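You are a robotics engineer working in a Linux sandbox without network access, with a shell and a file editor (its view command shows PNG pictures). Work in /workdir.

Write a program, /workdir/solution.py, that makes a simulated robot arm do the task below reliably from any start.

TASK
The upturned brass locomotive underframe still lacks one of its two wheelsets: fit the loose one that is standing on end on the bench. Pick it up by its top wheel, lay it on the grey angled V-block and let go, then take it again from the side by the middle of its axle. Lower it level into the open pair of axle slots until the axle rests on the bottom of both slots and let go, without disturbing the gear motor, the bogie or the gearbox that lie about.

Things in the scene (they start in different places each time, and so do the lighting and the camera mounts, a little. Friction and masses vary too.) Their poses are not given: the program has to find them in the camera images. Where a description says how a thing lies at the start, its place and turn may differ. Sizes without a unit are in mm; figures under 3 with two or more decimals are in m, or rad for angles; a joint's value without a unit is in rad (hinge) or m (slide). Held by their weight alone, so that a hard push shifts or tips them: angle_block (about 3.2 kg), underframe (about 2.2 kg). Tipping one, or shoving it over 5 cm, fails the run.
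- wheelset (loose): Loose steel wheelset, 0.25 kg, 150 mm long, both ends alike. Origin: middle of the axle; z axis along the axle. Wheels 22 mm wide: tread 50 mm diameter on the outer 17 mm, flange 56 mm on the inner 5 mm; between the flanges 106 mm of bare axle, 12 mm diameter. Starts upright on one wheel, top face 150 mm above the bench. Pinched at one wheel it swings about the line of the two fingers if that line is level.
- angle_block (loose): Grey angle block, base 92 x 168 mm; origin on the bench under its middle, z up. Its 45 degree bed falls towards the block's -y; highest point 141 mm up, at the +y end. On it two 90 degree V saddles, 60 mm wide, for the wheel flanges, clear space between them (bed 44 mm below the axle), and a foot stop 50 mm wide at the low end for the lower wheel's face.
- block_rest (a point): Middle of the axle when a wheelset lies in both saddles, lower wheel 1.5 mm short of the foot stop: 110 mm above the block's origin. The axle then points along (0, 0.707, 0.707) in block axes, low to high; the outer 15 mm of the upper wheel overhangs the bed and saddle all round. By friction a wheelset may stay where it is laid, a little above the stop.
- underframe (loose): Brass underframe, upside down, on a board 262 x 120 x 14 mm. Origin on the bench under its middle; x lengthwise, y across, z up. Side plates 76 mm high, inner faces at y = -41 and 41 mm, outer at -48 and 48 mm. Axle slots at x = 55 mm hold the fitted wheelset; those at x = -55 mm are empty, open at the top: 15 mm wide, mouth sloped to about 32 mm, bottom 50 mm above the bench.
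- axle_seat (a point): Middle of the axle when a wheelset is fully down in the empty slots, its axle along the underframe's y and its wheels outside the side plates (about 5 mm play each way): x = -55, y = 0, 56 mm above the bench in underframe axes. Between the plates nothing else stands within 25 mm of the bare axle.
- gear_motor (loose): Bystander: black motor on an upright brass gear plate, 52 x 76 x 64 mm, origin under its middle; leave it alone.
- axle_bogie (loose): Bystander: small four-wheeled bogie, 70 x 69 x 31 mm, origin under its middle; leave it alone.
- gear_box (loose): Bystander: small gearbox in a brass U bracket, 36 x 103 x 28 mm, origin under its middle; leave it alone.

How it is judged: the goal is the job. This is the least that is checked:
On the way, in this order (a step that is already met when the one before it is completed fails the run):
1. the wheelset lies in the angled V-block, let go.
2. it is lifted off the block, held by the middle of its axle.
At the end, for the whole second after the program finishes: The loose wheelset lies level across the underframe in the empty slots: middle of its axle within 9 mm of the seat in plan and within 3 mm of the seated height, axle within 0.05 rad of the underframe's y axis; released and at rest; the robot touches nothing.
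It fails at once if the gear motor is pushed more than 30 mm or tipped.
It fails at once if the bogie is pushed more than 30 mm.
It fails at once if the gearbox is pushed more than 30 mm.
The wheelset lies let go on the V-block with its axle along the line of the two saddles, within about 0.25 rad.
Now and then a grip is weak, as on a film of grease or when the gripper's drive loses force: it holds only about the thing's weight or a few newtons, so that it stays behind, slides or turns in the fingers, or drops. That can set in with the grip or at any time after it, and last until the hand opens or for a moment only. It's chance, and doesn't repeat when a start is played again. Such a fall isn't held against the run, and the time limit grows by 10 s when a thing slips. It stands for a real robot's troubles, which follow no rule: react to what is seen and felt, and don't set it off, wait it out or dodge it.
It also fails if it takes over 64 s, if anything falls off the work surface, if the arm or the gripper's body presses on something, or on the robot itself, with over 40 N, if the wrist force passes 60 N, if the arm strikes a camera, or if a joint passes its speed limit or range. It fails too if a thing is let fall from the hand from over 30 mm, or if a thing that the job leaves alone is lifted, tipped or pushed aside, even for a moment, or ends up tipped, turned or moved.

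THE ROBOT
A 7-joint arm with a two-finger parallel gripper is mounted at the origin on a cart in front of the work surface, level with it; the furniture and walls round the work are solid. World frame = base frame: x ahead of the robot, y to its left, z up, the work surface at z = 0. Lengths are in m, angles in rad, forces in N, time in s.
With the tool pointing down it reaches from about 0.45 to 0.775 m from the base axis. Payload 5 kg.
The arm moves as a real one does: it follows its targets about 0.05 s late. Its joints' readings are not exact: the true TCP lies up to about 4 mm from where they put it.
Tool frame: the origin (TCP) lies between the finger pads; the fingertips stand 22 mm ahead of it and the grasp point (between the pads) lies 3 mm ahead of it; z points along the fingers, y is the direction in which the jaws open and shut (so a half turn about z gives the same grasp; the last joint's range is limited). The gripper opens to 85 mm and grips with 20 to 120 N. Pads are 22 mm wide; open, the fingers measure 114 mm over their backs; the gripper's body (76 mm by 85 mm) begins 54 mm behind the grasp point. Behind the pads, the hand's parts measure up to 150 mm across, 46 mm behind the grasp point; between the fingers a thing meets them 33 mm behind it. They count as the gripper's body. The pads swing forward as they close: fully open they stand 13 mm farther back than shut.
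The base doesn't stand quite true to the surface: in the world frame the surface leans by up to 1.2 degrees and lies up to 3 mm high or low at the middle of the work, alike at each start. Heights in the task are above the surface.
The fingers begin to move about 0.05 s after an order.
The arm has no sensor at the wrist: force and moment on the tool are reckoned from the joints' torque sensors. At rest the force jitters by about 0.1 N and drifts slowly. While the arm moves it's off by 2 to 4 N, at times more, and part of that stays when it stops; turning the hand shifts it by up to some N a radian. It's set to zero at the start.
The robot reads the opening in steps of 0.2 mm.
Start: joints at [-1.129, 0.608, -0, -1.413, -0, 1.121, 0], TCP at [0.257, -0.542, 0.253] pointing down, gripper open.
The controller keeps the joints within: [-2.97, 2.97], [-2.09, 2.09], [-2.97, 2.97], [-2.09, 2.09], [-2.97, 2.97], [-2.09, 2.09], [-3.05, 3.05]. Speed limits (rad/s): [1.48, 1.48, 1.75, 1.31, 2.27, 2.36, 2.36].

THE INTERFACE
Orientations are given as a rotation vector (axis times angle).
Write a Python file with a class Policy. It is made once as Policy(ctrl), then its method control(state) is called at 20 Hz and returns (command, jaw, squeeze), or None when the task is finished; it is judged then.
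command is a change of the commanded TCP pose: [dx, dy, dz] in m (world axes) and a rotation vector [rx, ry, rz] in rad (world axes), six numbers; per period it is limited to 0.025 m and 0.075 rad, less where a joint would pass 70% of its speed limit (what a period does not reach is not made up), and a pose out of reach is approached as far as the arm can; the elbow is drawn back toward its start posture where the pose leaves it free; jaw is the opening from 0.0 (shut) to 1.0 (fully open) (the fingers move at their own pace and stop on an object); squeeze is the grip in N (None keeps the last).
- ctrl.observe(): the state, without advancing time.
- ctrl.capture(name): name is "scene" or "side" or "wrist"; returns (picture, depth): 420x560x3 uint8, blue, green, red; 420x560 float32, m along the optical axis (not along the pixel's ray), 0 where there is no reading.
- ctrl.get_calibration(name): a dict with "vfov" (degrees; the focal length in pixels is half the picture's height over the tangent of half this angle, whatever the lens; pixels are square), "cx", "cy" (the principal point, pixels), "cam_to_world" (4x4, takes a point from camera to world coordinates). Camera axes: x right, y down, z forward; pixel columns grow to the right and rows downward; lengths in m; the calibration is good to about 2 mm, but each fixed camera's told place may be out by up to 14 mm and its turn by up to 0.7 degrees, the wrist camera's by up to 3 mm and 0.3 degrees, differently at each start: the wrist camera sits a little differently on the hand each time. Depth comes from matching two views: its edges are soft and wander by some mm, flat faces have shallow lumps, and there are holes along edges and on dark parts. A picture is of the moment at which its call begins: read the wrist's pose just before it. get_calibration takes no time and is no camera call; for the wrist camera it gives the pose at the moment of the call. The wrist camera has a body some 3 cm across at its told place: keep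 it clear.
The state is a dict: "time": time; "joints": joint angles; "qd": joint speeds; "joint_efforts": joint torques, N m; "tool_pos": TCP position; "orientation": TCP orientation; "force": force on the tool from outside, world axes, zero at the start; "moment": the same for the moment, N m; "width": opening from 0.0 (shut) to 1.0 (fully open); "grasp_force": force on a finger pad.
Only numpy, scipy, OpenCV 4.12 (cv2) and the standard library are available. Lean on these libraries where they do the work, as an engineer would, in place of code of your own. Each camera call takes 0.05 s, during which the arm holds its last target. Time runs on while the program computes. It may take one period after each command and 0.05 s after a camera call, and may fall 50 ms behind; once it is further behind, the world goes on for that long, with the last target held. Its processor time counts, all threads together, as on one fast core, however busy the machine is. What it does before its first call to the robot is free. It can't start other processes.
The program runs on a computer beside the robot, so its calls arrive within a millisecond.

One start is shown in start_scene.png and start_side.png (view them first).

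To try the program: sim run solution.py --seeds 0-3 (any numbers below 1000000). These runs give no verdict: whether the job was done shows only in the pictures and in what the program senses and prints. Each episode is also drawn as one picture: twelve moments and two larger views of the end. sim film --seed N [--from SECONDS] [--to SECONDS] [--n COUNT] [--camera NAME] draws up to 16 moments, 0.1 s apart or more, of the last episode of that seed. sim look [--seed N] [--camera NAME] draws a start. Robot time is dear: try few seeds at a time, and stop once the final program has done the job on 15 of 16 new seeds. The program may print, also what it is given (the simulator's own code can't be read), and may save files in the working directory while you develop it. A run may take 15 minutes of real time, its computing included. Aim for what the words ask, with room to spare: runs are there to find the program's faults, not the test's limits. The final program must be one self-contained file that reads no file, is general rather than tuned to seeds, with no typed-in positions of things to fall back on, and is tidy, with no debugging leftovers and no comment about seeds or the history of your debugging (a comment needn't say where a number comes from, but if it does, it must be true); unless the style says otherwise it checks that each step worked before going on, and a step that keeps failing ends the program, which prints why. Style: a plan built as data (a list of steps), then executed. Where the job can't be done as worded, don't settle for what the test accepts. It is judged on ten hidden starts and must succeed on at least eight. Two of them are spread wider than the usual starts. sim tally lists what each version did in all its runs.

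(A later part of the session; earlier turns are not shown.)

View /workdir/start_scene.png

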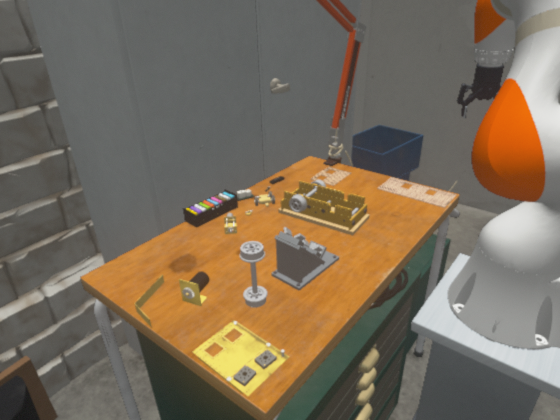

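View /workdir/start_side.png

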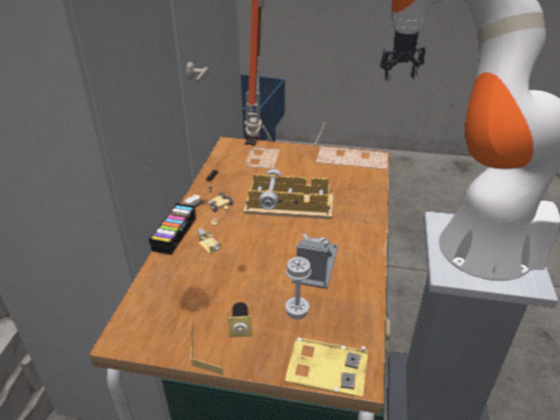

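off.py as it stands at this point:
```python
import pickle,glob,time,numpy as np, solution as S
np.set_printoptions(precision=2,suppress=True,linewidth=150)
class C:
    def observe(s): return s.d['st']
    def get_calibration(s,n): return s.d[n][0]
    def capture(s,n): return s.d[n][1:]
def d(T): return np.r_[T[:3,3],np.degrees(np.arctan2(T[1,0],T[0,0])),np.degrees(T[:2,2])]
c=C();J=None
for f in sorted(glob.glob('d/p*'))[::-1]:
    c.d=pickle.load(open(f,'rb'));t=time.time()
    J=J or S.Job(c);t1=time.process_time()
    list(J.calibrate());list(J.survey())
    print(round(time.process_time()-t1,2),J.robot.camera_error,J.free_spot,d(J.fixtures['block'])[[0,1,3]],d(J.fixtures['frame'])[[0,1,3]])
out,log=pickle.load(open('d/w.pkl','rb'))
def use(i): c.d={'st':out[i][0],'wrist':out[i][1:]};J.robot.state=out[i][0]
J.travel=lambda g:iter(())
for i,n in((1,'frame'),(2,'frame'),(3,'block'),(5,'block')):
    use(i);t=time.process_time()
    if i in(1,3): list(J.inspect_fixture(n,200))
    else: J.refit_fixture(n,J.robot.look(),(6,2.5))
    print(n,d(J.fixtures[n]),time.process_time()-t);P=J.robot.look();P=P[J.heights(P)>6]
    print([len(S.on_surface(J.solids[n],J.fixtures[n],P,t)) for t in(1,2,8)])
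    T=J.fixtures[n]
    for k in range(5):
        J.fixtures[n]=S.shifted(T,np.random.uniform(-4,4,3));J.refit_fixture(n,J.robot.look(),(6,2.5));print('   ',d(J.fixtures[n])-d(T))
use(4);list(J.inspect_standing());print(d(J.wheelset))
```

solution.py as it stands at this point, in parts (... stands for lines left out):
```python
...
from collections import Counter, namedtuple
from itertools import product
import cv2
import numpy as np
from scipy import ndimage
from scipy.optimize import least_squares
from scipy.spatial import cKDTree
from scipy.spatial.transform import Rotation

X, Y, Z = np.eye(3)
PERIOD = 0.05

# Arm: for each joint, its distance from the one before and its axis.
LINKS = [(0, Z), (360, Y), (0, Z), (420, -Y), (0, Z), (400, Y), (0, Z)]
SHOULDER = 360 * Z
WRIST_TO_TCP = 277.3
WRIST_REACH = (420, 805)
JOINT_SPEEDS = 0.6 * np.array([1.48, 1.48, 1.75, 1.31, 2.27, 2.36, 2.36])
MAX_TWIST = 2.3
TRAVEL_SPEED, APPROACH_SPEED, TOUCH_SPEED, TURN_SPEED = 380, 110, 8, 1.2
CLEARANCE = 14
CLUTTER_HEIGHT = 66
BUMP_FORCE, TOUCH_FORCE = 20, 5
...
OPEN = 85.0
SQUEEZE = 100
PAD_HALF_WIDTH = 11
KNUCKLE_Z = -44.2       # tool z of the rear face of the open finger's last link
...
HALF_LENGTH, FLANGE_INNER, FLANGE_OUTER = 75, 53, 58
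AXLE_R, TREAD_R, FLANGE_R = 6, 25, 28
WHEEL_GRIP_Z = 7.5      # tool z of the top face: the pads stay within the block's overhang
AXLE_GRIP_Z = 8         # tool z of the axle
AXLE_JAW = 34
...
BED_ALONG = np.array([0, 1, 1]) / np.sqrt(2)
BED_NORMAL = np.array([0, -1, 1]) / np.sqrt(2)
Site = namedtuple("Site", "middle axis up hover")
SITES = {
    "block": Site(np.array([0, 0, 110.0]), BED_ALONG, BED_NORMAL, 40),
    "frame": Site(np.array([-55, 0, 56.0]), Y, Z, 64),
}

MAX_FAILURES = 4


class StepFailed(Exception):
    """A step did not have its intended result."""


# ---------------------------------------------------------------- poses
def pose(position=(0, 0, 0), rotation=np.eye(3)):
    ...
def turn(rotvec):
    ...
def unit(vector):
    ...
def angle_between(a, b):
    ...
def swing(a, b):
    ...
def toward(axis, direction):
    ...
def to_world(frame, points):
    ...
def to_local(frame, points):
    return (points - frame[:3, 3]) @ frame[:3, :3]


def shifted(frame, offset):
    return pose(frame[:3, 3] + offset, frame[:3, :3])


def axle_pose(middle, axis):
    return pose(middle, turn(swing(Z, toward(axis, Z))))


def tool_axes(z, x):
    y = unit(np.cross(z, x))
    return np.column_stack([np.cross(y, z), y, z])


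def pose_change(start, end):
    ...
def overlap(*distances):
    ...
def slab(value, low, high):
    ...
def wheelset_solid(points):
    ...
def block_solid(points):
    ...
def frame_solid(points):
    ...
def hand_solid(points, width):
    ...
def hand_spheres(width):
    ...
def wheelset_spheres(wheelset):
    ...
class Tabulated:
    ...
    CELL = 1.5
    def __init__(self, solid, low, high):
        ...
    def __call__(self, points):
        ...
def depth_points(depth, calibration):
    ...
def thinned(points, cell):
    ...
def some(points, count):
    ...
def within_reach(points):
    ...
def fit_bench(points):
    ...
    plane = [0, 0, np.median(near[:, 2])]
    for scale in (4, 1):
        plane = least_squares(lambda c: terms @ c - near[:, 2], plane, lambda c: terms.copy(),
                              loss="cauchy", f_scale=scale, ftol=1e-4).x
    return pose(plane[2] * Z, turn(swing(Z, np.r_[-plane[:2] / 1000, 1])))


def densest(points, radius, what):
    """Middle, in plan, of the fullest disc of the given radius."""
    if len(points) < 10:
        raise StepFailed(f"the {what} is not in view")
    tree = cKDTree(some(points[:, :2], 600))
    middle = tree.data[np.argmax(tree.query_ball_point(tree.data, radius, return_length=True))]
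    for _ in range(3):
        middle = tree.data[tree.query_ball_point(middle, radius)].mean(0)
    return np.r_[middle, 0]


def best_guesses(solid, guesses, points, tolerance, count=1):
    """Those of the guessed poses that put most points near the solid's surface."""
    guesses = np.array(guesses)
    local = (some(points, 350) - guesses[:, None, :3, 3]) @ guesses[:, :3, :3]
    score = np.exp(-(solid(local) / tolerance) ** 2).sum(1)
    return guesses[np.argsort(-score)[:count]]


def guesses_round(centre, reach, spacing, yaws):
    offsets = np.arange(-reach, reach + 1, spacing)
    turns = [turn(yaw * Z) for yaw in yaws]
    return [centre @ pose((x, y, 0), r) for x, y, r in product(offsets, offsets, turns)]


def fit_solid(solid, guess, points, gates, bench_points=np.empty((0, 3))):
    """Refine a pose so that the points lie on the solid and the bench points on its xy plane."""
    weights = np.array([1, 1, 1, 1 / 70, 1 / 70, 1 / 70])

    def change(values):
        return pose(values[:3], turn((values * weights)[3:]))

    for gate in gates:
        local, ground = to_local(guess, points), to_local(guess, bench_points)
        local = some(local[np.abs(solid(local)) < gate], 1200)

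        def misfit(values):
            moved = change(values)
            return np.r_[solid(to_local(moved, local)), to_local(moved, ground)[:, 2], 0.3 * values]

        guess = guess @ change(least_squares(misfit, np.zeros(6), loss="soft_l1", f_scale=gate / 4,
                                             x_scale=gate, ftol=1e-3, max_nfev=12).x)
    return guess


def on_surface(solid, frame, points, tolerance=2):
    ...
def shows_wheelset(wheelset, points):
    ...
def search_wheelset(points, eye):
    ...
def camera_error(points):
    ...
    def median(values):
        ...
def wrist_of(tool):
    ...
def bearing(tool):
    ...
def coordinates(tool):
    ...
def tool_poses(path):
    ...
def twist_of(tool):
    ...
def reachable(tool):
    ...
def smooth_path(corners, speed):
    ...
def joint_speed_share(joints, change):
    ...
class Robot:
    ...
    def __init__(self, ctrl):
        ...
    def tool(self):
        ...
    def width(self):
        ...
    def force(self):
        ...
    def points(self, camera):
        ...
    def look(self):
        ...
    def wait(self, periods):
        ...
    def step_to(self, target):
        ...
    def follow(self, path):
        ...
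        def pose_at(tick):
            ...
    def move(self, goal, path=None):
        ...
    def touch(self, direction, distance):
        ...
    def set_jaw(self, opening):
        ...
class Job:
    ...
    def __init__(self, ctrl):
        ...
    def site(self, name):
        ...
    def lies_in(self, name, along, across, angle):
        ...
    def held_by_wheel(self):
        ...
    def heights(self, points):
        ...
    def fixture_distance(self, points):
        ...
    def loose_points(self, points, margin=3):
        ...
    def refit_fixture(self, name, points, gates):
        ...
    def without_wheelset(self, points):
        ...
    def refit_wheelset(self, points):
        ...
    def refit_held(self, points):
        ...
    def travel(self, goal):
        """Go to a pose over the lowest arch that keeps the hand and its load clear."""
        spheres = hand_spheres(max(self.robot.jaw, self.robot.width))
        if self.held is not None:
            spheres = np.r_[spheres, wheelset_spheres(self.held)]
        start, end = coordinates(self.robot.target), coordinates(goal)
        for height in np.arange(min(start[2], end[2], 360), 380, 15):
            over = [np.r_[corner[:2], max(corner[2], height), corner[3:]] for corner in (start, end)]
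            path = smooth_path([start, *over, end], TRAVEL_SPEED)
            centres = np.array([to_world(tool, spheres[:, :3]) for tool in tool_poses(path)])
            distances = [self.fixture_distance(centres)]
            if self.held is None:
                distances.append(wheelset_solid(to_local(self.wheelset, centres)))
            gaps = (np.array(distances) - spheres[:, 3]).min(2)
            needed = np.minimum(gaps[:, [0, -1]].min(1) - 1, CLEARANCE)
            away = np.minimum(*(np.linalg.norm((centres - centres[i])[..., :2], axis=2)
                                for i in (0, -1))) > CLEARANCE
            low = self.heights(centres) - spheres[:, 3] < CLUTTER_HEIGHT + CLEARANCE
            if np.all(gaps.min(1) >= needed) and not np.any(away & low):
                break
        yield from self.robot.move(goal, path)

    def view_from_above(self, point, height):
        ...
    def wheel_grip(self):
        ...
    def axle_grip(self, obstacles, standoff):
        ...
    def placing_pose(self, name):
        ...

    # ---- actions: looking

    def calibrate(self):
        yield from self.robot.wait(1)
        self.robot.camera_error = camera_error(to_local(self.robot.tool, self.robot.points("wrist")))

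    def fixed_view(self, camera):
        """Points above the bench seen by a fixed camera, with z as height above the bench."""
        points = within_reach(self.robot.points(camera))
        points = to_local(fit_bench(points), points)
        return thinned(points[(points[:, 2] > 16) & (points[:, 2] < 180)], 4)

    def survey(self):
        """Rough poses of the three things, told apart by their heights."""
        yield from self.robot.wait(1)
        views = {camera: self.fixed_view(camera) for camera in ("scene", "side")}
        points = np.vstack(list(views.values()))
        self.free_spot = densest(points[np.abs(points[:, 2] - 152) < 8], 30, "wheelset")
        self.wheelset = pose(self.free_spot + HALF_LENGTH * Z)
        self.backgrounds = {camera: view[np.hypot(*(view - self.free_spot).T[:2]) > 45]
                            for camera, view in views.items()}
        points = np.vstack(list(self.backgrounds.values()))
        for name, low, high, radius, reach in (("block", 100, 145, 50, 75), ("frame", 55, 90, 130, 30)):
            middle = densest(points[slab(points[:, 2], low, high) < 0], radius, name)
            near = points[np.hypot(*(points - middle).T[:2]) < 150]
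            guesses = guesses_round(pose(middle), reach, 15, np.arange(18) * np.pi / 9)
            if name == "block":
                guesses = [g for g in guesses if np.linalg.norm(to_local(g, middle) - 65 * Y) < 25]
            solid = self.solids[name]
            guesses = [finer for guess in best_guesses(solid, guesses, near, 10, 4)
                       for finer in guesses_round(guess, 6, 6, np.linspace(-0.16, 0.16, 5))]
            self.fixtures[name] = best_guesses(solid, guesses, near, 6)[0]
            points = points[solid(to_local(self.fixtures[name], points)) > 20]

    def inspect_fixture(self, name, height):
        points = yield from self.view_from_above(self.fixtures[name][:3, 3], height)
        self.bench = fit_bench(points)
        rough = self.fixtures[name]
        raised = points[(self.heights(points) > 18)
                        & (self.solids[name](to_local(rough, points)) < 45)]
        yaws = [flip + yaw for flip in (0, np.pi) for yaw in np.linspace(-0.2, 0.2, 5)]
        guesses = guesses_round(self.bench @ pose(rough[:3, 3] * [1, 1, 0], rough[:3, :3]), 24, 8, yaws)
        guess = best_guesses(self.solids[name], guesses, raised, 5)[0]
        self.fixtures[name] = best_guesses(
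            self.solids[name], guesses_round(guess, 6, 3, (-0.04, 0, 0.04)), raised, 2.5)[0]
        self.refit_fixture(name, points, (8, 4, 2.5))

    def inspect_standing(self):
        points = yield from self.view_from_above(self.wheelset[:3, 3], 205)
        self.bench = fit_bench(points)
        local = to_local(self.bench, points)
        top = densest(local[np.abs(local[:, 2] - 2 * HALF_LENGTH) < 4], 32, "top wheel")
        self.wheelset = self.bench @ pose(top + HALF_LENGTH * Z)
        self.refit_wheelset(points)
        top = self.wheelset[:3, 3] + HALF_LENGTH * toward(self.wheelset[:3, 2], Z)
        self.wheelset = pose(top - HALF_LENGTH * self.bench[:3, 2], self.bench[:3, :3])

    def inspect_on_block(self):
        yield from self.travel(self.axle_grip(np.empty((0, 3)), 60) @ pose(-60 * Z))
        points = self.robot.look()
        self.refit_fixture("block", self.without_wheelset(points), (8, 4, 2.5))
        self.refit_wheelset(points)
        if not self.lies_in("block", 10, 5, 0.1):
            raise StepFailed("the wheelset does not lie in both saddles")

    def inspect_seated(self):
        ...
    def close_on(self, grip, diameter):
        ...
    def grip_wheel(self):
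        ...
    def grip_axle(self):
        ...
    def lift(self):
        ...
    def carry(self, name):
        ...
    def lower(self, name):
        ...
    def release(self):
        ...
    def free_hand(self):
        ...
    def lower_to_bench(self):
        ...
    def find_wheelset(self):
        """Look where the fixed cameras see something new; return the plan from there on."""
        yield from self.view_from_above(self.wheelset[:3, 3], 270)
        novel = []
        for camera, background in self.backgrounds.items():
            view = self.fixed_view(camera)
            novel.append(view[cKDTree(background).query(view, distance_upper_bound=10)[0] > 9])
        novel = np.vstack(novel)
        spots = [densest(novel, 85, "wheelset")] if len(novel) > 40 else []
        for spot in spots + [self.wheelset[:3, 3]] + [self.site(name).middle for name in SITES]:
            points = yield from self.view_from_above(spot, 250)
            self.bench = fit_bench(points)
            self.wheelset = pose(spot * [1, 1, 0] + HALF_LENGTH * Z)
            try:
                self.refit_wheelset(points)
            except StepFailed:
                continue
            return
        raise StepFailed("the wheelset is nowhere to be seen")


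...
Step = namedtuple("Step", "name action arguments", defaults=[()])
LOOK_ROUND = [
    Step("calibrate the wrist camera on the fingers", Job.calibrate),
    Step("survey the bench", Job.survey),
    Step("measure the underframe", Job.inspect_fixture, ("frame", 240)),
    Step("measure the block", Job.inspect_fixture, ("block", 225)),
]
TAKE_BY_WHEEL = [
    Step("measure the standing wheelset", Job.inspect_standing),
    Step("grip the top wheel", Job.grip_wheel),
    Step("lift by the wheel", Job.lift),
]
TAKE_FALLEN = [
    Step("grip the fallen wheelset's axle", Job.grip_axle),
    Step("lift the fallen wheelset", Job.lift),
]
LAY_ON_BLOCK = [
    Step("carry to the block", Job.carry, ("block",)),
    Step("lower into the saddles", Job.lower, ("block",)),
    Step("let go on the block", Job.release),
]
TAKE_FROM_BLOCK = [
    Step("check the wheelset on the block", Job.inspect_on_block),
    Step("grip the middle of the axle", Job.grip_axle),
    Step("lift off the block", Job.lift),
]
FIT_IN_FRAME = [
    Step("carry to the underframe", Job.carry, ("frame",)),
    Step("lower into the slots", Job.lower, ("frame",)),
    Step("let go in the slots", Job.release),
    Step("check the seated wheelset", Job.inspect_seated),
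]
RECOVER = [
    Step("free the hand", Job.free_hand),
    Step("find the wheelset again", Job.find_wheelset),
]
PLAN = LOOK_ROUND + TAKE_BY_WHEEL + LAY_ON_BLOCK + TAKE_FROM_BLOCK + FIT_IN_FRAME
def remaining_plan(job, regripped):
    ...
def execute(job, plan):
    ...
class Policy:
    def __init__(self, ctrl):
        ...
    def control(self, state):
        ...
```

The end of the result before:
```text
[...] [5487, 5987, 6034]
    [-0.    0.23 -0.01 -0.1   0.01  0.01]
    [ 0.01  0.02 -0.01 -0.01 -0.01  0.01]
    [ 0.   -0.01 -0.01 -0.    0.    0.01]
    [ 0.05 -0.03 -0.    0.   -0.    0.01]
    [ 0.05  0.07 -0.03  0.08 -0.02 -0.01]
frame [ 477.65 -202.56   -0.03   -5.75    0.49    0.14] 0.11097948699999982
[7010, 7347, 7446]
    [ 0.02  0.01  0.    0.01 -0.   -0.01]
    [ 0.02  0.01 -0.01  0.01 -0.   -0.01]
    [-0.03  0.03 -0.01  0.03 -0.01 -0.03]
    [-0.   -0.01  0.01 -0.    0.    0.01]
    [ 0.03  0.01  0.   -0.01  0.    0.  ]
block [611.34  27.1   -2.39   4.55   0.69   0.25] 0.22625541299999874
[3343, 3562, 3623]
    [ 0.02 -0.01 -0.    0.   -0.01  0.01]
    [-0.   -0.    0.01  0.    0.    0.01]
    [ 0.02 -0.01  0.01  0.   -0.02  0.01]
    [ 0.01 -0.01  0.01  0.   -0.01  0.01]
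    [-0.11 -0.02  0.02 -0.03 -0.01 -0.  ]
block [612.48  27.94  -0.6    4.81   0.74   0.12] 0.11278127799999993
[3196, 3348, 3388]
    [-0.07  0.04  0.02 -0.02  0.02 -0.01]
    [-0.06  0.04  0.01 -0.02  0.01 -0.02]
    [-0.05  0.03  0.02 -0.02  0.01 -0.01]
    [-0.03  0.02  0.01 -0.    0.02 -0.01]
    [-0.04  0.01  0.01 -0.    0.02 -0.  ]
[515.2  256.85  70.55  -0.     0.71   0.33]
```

```bash
cd /workdir; cat > ed.py <<'E'
def rep(a,b):
    s=open('solution.py').read();assert s.count(a)==1,(s.count(a),a);open('solution.py','w').write(s.replace(a,b))
def between(a,b,new):
    s=open('solution.py').read();assert s.count(a)==1,(s.count(a),a);i=s.index(a);j=s.index(b,i);open('solution.py','w').write(s[:i]+new+s[j:])
E
python3 - <<'E'
from ed import *
between('def best_guesses','def guesses_round','''def best_guesses(solid, guesses, points, tolerance, count=1, bench_points=NO_POINTS):
    """The guessed poses with most points near the solid's surface and least bench seen under it."""
    guesses = np.array(guesses)

    def distances(cloud):
        return solid((some(cloud, 300) - guesses[:, None, :3, 3]) @ guesses[:, :3, :3])

    score = np.exp(-(distances(points) / tolerance) ** 2).sum(1)
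    score -= 3 * (distances(bench_points) < -5).sum(1)
    return guesses[np.argsort(-score)[:count]]


''')
rep('bench_points=np.empty((0, 3))','bench_points=NO_POINTS')
rep('self.axle_grip(np.empty((0, 3)), 60)','self.axle_grip(NO_POINTS, 60)')
rep('PERIOD = 0.05\n','NO_POINTS = np.empty((0, 3))\nPERIOD = 0.05\n')
rep('\nMAX_FAILURES = 4','''# A fixture's upper part, by which it is first found: band of heights, middle and radius in plan.
Top = namedtuple("Top", "low high middle radius")
TOPS = {"block": Top(100, 145, 62 * Y, 50), "frame": Top(55, 90, 10 * X, 130)}

MAX_FAILURES = 4''')
between('    def fixed_view','    def inspect_standing','''    def fixed_view(self, camera):
        """What a fixed camera sees of the work, with z as height above the bench."""
        points = within_reach(self.robot.points(camera))
        points = to_local(fit_bench(points), points)
        return thinned(points[slab(points[:, 2], -5, 180) < 0], 4)

    def rough_fixture(self, name, points, noise):
        """A fixture's pose on the bench, searched over all headings, from points in bench axes."""
        solid, top = self.solids[name], TOPS[name]
        middle = densest(points[slab(points[:, 2], top.low, top.high) < 0], top.radius, name)
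        near = points[plan_distance(points, middle) < 150]
        raised, ground = near[near[:, 2] > 18], near[near[:, 2] < 4]
        guesses = [guess @ pose(-top.middle)
                   for guess in guesses_round(pose(middle), 24, 12, np.arange(20) * np.pi / 10)]
        for spacing, yaw, count in ((5, 0.14, 4), (2, 0.04, 2)):
            best = best_guesses(solid, guesses, raised, noise + spacing, count, ground)
            guesses = [finer for guess in best
                       for finer in guesses_round(guess, spacing, spacing, np.linspace(-yaw, yaw, 5))]
        return best_guesses(solid, guesses, raised, noise, 1, ground)[0]

    def survey(self):
        """Rough poses of the three things, told apart by their heights."""
        yield from self.robot.wait(1)
        views = {camera: self.fixed_view(camera) for camera in ("scene", "side")}
        points = np.vstack(list(views.values()))
        self.free_spot = densest(points[np.abs(points[:, 2] - 152) < 8], 30, "wheelset")
        self.wheelset = pose(self.free_spot + HALF_LENGTH * Z)
        self.backgrounds = {camera: view[plan_distance(view, self.free_spot) > 45]
                            for camera, view in views.items()}
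        points = np.vstack(list(self.backgrounds.values()))
        for name, solid in self.solids.items():
            self.fixtures[name] = self.rough_fixture(name, points, 6)
            points = points[solid(to_local(self.fixtures[name], points)) > 20]

    def inspect_fixture(self, name, height):
        points = yield from self.view_from_above(self.fixtures[name][:3, 3], height)
        self.bench = fit_bench(points)
        distance = self.solids[name](to_local(self.fixtures[name], points))
        own = ((distance < 40) & (distance <= self.fixture_distance(points))
               & (plan_distance(points, self.free_spot) > 50))
        local = to_local(self.bench, points)
        self.fixtures[name] = self.bench @ self.rough_fixture(name, local[own | (local[:, 2] < 4)], 3)
        self.refit_fixture(name, points, (8, 4, 2.5))

''')
rep('def densest','''def plan_distance(points, spot):
    return np.linalg.norm((points - spot)[..., :2], axis=-1)


def densest''')
rep('''np.minimum(*(np.linalg.norm((centres - centres[i])[..., :2], axis=2)
                                for i in (0, -1))) > CLEARANCE''','np.minimum(*(plan_distance(centres, centres[i]) for i in (0, -1))) > CLEARANCE')
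rep('''            view = self.fixed_view(camera)
''','''            view = self.fixed_view(camera)
            view = view[view[:, 2] > 16]
''')
between('def axle_pose','def tool_axes','')
E
python3 off.py | grep -v '^   '
cat > dev.py <<'E'
"""build devrun.py = solution + logging"""
import sys
open('devrun.py','w').write(open('solution.py').read()+'''
import pickle,os,time
np.set_printoptions(precision=1,suppress=True,linewidth=170)
FAULT=%r
LOG=[];VIEWS=[]
def _wrap(step):
    def act(job,*a):
        r=job.robot;t=r.state['time'];job.now=(step.name,t)
        try: yield from step.action(job,*a)
        finally:
            s=''
            if job.held is not None: s+=f" held {job.held[:3,3]} {np.degrees(job.held[:3,2])} w{r.width:.1f} g{r.state['grasp_force']:.0f}"
            if step.action in(Job.lower,Job.inspect_on_block,Job.inspect_seated):
                n=a[0] if a else 'block' if step.action is Job.inspect_on_block else 'frame';si=job.site(n);W=job.wheelset if job.held is None else r.tool@job.held
                M=np.array([si.axis,np.cross(si.axis,si.up),si.up]);s+=f" | rel {M@(W[:3,3]-si.middle)} deg {np.degrees(M@W[:3,2])[1:]}"
            if step.action in(Job.find_wheelset,Job.inspect_standing): s+=f" at {job.wheelset[:3,3]} {job.wheelset[:3,2]*100}"
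            if step.action is Job.inspect_fixture: T=job.fixtures[a[0]];s+=f" {T[:3,3]} {np.degrees(np.arctan2(T[1,0],T[0,0])):.0f}"
            if s: print(f"{t:.1f}-{r.state['time']:.1f} {step.name}:{s}")
    return Step(step.name,act,step.arguments)
for L in (LOOK_ROUND,TAKE_BY_WHEEL,TAKE_FALLEN,LAY_ON_BLOCK,TAKE_FROM_BLOCK,FIT_IN_FRAME,RECOVER): L[:]=[_wrap(s) for s in L]
PLAN = LOOK_ROUND + TAKE_BY_WHEEL + LAY_ON_BLOCK + TAKE_FROM_BLOCK + FIT_IN_FRAME
class _C:
    def __init__(s,c): s.c=c;s.observe=c.observe;s.get_calibration=c.get_calibration
    def capture(s,n):
        st=s.c.observe();cal=s.c.get_calibration(n);r=s.c.capture(n);j=s.job
        VIEWS.append((n,st,cal,r[0],r[1],dict(fixtures=dict(j.fixtures),bench=j.bench,wheelset=j.wheelset,held=j.held,now=j.now,err=j.robot.camera_error)));return r
_P=Policy
class Policy(_P):
    def __init__(s,c): c=_C(c);_P.__init__(s,c);c.job=s.job;s.f=None
    def control(s,st):
        r=_P.control(s,st);LOG.append((st,r,s.job.now[0],s.job.robot.target))
        if r and FAULT:
            if s.f is None and s.job.now[0]==FAULT[0] and st['time']-s.job.now[1]>float(FAULT[1]): s.f=st['time'];s.w=st['width'];print('FAULT',s.f)
            if s.f and st['time']-s.f<float(FAULT[2]): r=(r[0],s.w+float(FAULT[3])/85,r[2])
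        if r is None or st['time']>62 and not hasattr(s,'saved'):
            s.saved=1;q=np.array([l[0]['joints'] for l in LOG]);f='d/r%%d_%%d.pkl'%%tuple(s.job.free_spot[:2]);print(f,'qmax',np.abs(q).max(0).round(2).tolist(),'q6min %%.2f'%%q[:,5].min())
            pickle.dump((LOG,VIEWS),open(f,'wb'))
        return r
'''%(sys.argv[1:],))
E
python3 dev.py; sim run devrun.py --seeds 1-2
```

```text
0.53 [-0.47 -1.24 -0.64] [579.7  363.11   0.  ] [582.2  -22.74 -27.98] [ 499.14 -257.7    11.7 ]
0.52 [-0.44  0.59 -2.13] [423.71 264.27   0.  ] [570.92 123.53   8.02] [ 618.   -192.71  -11.7 ]
0.5 [1.83 0.4  0.73] [622.23 218.27   0.  ] [549.21   1.87 -18.  ] [ 626.45 -202.78   -2.86]
0.49 [ 0.24 -0.34  2.2 ] [534.81 238.69   0.  ] [457.25  22.64  -1.72] [ 529.94 -155.27   11.12]
0.49 [-1.97  0.65 -0.68] [433.08 186.29   0.  ] [546.35  42.33   7.69] [ 549.   -260.6     9.98]
0.48 [-2.46 -0.05  0.05] [534.17 317.93   0.  ] [541.6   97.29  16.85] [ 587.07 -137.41   12.27]
0.48 [-0.13 -0.23 -1.19] [624.2  309.83   0.  ] [461.06 120.62  22.01] [ 628.37 -168.97   -6.88]
0.49 [-1.54 -2.43 -0.39] [517.77 253.84   0.  ] [624.32  23.5    8.83] [ 483.24 -209.79   -5.16]
frame [ 476.52 -202.74    0.16   -5.6     0.62    0.27] 0.29601088799999964
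[5487, 5987, 6034]
frame [ 477.65 -202.55   -0.02   -5.75    0.49    0.13] 0.0796240199999998
[7011, 7347, 7446]
block [611.24  27.07  -2.38   4.52   0.67   0.25] 0.2883750730000001
[3344, 3562, 3623]
block [612.48  27.94  -0.6    4.81   0.74   0.12] 0.09402485099999858
[3196, 3348, 3388]
[515.2  256.85  70.55  -0.     0.71   0.33]
seed 1: ran (22.96 s, 0.21 s of it while the program computed)
  peaks (forces smoothed over 0.04 s; joint_speed as a share of its limit): {'wrist_N': 21.75, 'joint_speed': 0.45}
  printed:
    0.1-1.9 measure the underframe: [ 476.8 -202.4    0.1] -6
    1.9-3.3 measure the block: [611.2  27.2  -2.2] 5
    3.3-5.4 measure the standing wheelset: at [515.4 256.2  70.6] [  1.2   0.7 100. ]
    Could not grip the top wheel: the fingers closed to 46 mm, not 50 mm.
    8.0-9.6 find the wheelset again: at [517.5 256.9  70.2] [ -1.2  -0.3 100. ]
    9.6-10.3 measure the standing wheelset: at [515.7 256.3  70.3] [  1.3   0.7 100. ]
    Could not grip the top wheel: the fingers closed to 46 mm, not 50 mm.
    12.9-14.5 find the wheelset again: at [517.8 256.8  70.2] [ -0.9   0.2 100. ]
    14.5-15.2 measure the standing wheelset: at [516.1 256.6  70.3] [  1.3   0.6 100. ]
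    Could not grip the top wheel: the fingers closed to 46 mm, not 50 mm.
    17.8-19.4 find the wheelset again: at [518.1 256.9  70.3] [ -0.7   0.1 100. ]
    19.4-20.1 measure the standing wheelset: at [516.5 256.5  70.3] [  1.3   0.6 100. ]
    Could not grip the top wheel: the fingers closed to 46 mm, not 50 mm.
    Giving up: that step has failed 4 times.
    d/r517_256.pkl qmax [1.13, 0.71, 0.28, 1.69, 0.18, 1.39, 0.43] q6min 0.91
seed 2: ran (22.85 s, 0.2 s of it while the program computed)
  peaks (forces smoothed over 0.04 s; joint_speed as a share of its limit): {'wrist_N': 19.71, 'joint_speed': 0.41}
  printed:
    0.1-2.2 measure the underframe: [ 576.1 -143.5   -0.8] 11
    2.2-3.5 measure the block: [531.6  88.2  -2.3] 16
    3.5-5.5 measure the standing wheelset: at [527.1 303.2  69.9] [  0.9   0.9 100. ]
    Could not grip the top wheel: the fingers closed to 46 mm, not 50 mm.
    8.2-9.7 find the wheelset again: at [528.7 303.8  69.7] [ -1.1  -0.2 100. ]
    9.7-10.4 measure the standing wheelset: at [527.1 302.6  69.6] [  1.    0.9 100. ]
    Could not grip the top wheel: the fingers closed to 46 mm, not 50 mm.
    13.0-14.5 find the wheelset again: at [529.  304.4  69.6] [ -1.1  -0.7 100. ]
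    14.5-15.2 measure the standing wheelset: at [527.5 302.9  69.6] [  1.    0.9 100. ]
    Could not grip the top wheel: the fingers closed to 46 mm, not 50 mm.
    17.8-19.3 find the wheelset again: at [530.  304.3  69.6] [ -1.5  -0.2 100. ]
    19.3-20.0 measure the standing wheelset: at [527.9 303.3  69.7] [  1.    0.9 100. ]
    Could not grip the top wheel: the fingers closed to 46 mm, not 50 mm.
    Giving up: that step has failed 4 times.
    d/r536_317.pkl qmax [1.13, 0.76, 0.28, 1.62, 0.17, 1.38, 0.3] q6min 0.96
seed 1 drawn, picture: /workdir/pics/film_11_1.png
seed 2 drawn, picture: /workdir/pics/film_11_2.png
2 run
```

```bash
cd /workdir; cat > lg.py <<'E'
import pickle,sys,numpy as np
np.set_printoptions(precision=1,suppress=True,linewidth=170)
L,V=pickle.load(open(sys.argv[1],'rb'))
for st,r,n,T in L:
    if float(sys.argv[2])<=st['time']<=float(sys.argv[3]): print('%.2f'%st['time'],n[:14],st['tool_pos']*1e3,T[:3,3]-st['tool_pos']*1e3,'F',st['force'],'M',st['moment'].round(2).tolist(),'w%.1f g%.1f'%(st['width']*85,st['grasp_force']))
E
python3 lg.py d/r517_256.pkl 6.2 7.8
```

View /workdir/pics/film_11_1.png

```text
6.21 grip the top w [516.6 256.9 167.3] [-0.1 -0.1 -5.1] F [-0.1  5.7  2.1] M [0.15, -0.1, 0.46] w85.0 g0.0
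6.26 grip the top w [516.7 256.9 165.4] [-0.2 -0.1 -7.3] F [-0.2  6.3  2.2] M [0.15, -0.1, 0.49] w85.0 g0.0
6.31 grip the top w [516.6 256.9 161.9] [-0.2 -0.1 -7. ] F [-0.4  6.   1.1] M [0.14, -0.03, 0.48] w85.0 g0.0
6.36 grip the top w [516.5 256.8 157.9] [-0.1 -0.  -4.5] F [-0.3  5.8 -0.3] M [0.13, -0.03, 0.47] w85.0 g0.0
6.41 grip the top w [516.3 256.8 154.9] [ 0.1  0.  -1.8] F [-0.4  5.6 -0.2] M [0.13, -0.09, 0.46] w85.0 g0.0
6.46 grip the top w [516.3 256.7 153.4] [ 0.1  0.1 -0.3] F [ 0.1  6.  -0.2] M [0.16, -0.07, 0.49] w85.0 g0.0
6.51 grip the top w [516.3 256.7 153. ] [0.1 0.  0.1] F [1.  5.7 0.3] M [0.14, -0.1, 0.48] w85.0 g0.0
6.56 grip the top w [516.3 256.8 153. ] [0.  0.  0.1] F [1.1 5.8 0.6] M [0.15, -0.08, 0.5] w85.0 g0.0
6.61 grip the top w [516.4 256.8 153.1] [0. 0. 0.] F [1.1 5.9 0.5] M [0.15, -0.07, 0.48] w85.0 g0.0
6.66 grip the top w [516.4 256.8 153.1] [0. 0. 0.] F [1.  5.9 0.5] M [0.15, -0.09, 0.5] w79.4 g0.0
6.71 grip the top w [516.4 256.8 153.1] [ 0. -0.  0.] F [1.  6.  0.7] M [0.14, -0.09, 0.5] w73.0 g0.0
6.76 grip the top w [516.4 256.8 153.1] [0. 0. 0.] F [1.1 6.  0.7] M [0.16, -0.09, 0.49] w65.9 g0.0
6.81 grip the top w [516.4 256.8 153.1] [ 0. -0.  0.] F [1.2 6.  0.6] M [0.14, -0.1, 0.51] w58.7 g0.0
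6.86 grip the top w [516.4 256.8 153.1] [ 0. -0.  0.] F [1.1 6.  0.6] M [0.15, -0.08, 0.5] w51.4 g0.0
6.91 grip the top w [516.8 257.1 153.7] [-0.4 -0.3 -0.6] F [-1.6  4.8 23.5] M [-0.37, 0.61, 0.46] w46.4 g98.9
6.96 free the hand [516.7 257.  153.8] [-0.3 -0.2 -0.7] F [-1.   5.8 20.3] M [-0.13, 0.45, 0.47] w46.2 g100.0
7.01 free the hand [516.7 257.  153.8] [-0.3 -0.2 -0.7] F [-0.7  5.5 20.1] M [-0.15, 0.44, 0.49] w46.2 g100.0
7.06 free the hand [516.7 257.  153.8] [-0.3 -0.2 -0.7] F [-0.7  5.7 20. ] M [-0.15, 0.44, 0.49] w46.2 g100.0
7.11 free the hand [516.7 257.  153.8] [-0.3 -0.2 -0.7] F [-0.7  5.7 20.1] M [-0.14, 0.44, 0.5] w46.2 g100.0
7.16 free the hand [516.7 257.  153.8] [-0.3 -0.2 -0.7] F [-0.7  5.6 19.8] M [-0.15, 0.43, 0.46] w46.2 g100.0
7.21 free the hand [516.7 257.  153.8] [-0.3 -0.2 -0.7] F [-0.7  5.5 20. ] M [-0.15, 0.45, 0.47] w46.2 g100.0
7.26 free the hand [516.5 256.9 153.3] [-0.1 -0.1 -0.2] F [ 1.3  5.7 -0.1] M [0.15, -0.04, 0.51] w52.1 g0.0
7.31 free the hand [516.4 256.8 153.2] [-0. -0. -0.] F [1.4 5.9 0.3] M [0.14, -0.07, 0.5] w59.5 g0.0
7.36 free the hand [516.4 256.8 153.1] [-0. -0. -0.] F [1.4 5.7 0.4] M [0.14, -0.07, 0.5] w66.6 g0.0
7.41 free the hand [516.4 256.8 153.1] [-0. -0. -0.] F [1.5 5.7 0.4] M [0.15, -0.06, 0.49] w69.9 g0.0
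7.46 free the hand [516.4 256.8 153.1] [0.  0.  0.5] F [1.4 5.6 0.4] M [0.15, -0.07, 0.5] w69.9 g0.0
7.51 free the hand [516.3 256.8 153.2] [0.1 0.  2.2] F [1.3 5.7 0.1] M [0.15, -0.07, 0.49] w69.9 g0.0
7.56 free the hand [516.3 256.8 153.9] [0.1 0.1 5.2] F [ 1.4  5.5 -0.7] M [0.14, -0.06, 0.48] w69.9 g0.0
7.61 free the hand [516.3 256.7 155.9] [0.2 0.1 8.2] F [ 1.5  6.1 -2.3] M [0.18, 0.01, 0.51] w69.9 g0.0
7.66 free the hand [516.3 256.8 159.6] [0.3 0.1 9.8] F [ 2.4  4.9 -2.3] M [0.16, 0.03, 0.45] w69.9 g0.0
7.71 free the hand [516.4 256.8 164.6] [0.2 0.1 9.3] F [ 3.   5.7 -0.7] M [0.16, -0.05, 0.52] w69.9 g0.0
7.76 free the hand [516.6 256.9 169.7] [0.1 0.1 6.9] F [3.5 5.3 1.4] M [0.13, -0.19, 0.5] w69.9 g0.0
```

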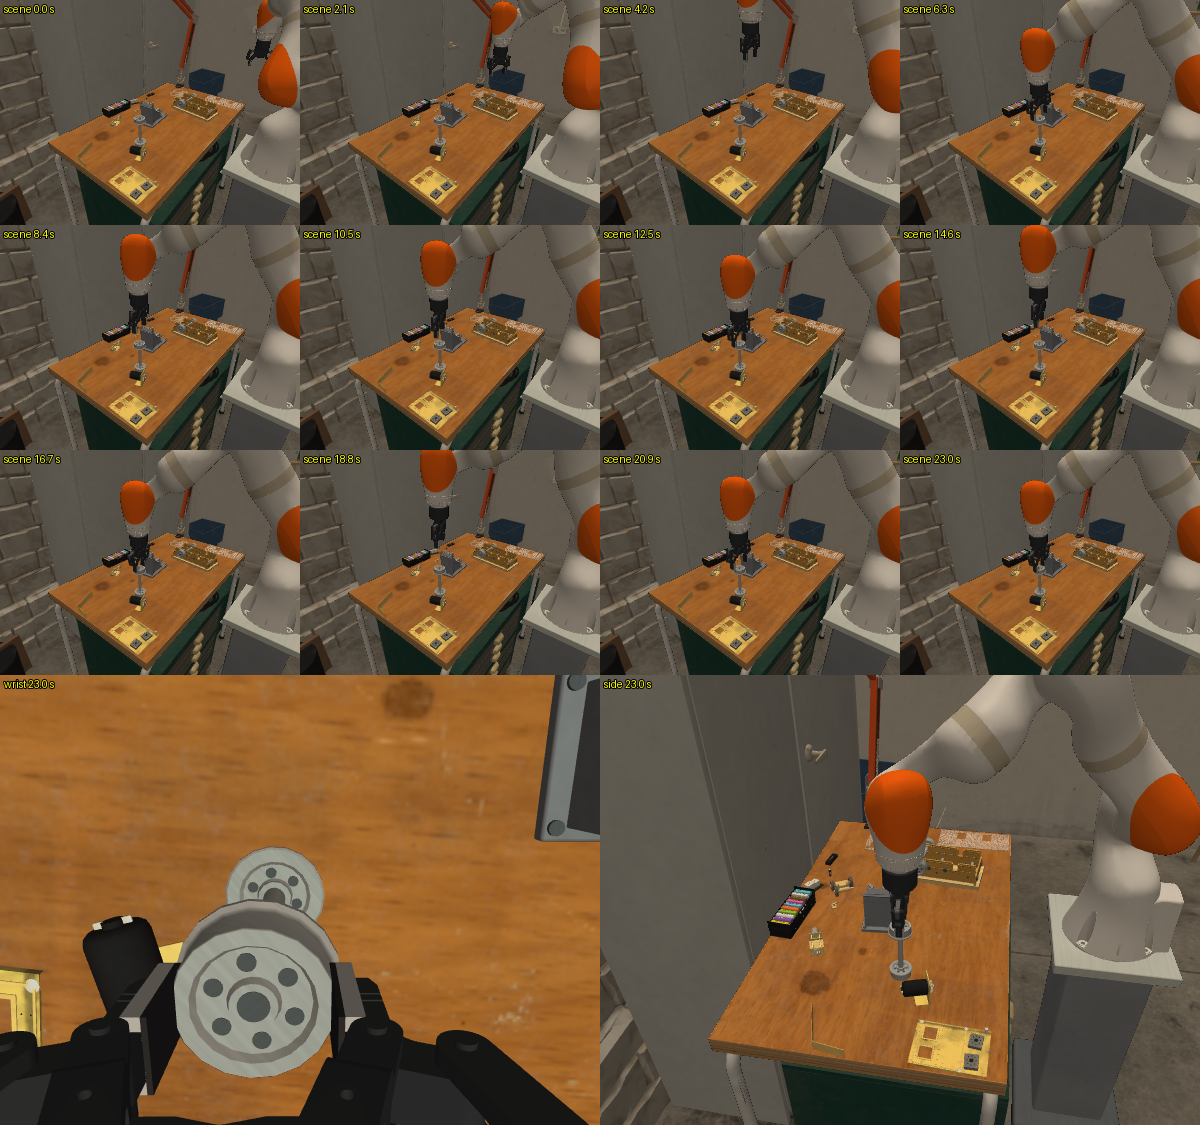

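```bash
cd /workdir; python3 lg.py d/r517_256.pkl 3.2 5.5 | cut -c1-50 | awk 'NR%3==0'; python3 - <<'E'
import pickle,numpy as np,solution as S
L,V=pickle.load(open('d/r517_256.pkl','rb'))
class C:
    def observe(s): return V[4][1]
J=S.Job(C());k=V[5][5];J.fixtures=k['fixtures'];J.bench=k['bench'];J.wheelset=k['wheelset'];print(k['now'],V[4][5]['now'])
sp=S.hand_spheres(85)
for u in np.linspace(0,1,8):
    T=S.pose((V[4][1]['tool_pos']*(1-u)+V[5][1]['tool_pos']*u)*1e3,J.robot.tool[:3,:3]);c=S.to_world(T,sp[:,:3])
    print((J.fixture_distance(c)-sp[:,3]).min(),(S.wheelset_solid(S.to_local(J.wheelset,c))-sp[:,3]).min(),(J.heights(c)-sp[:,3]).min())
E
```

```text
3.31 measure the st [625.3  23.9 225. ] [-0.  -0.1
3.56 measure the st [625.1  23.8 227.6] [ 0.1  0. 
3.71 measure the st [625.   23.8 251.7] [ 0.3  0. 
3.86 measure the st [625.2  24.1 302.7] [-1.4  3. 
4.01 measure the st [621.2  33.  350. ] [-8.8 18.7
4.16 measure the st [605.2  67.6 368.8] [-14.9  31
4.31 measure the st [581.5 118.3 370.1] [-15.2  32
4.46 measure the st [557.5 170.  370. ] [-15.1  32
4.61 measure the st [534.5 219.6 367.6] [-10.8  22
4.76 measure the st [520.4 250.4 344.4] [ -2.7   5
4.91 measure the st [517.5 256.3 294.1] [ -0.1  -0
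5.06 measure the st [517.3 256.  240.5] [  0.1   0
5.21 measure the st [517.1 255.9 209.9] [ 0.3  0.1
5.36 measure the st [517.3 256.  204.8] [0.1 0.  0
('measure the standing wheelset', 3.3083) ('measure the block', 1.95)
24.604663690600162 182.51023754601925 203.13321077508783
20.527352753344374 147.53174505889461 200.24006133945412
13.31445062376796 113.48603238625486 197.34691190382034
-0.9250563226082562 81.34054516448603 194.4537624681866
6.6046838226015865 53.69578214845076 191.5606130325529
17.052456447570037 37.31628732760878 188.66746359691916
34.5 33.76081159216815 185.77431416128542
34.5 37.016976634109895 182.8811647256517
```

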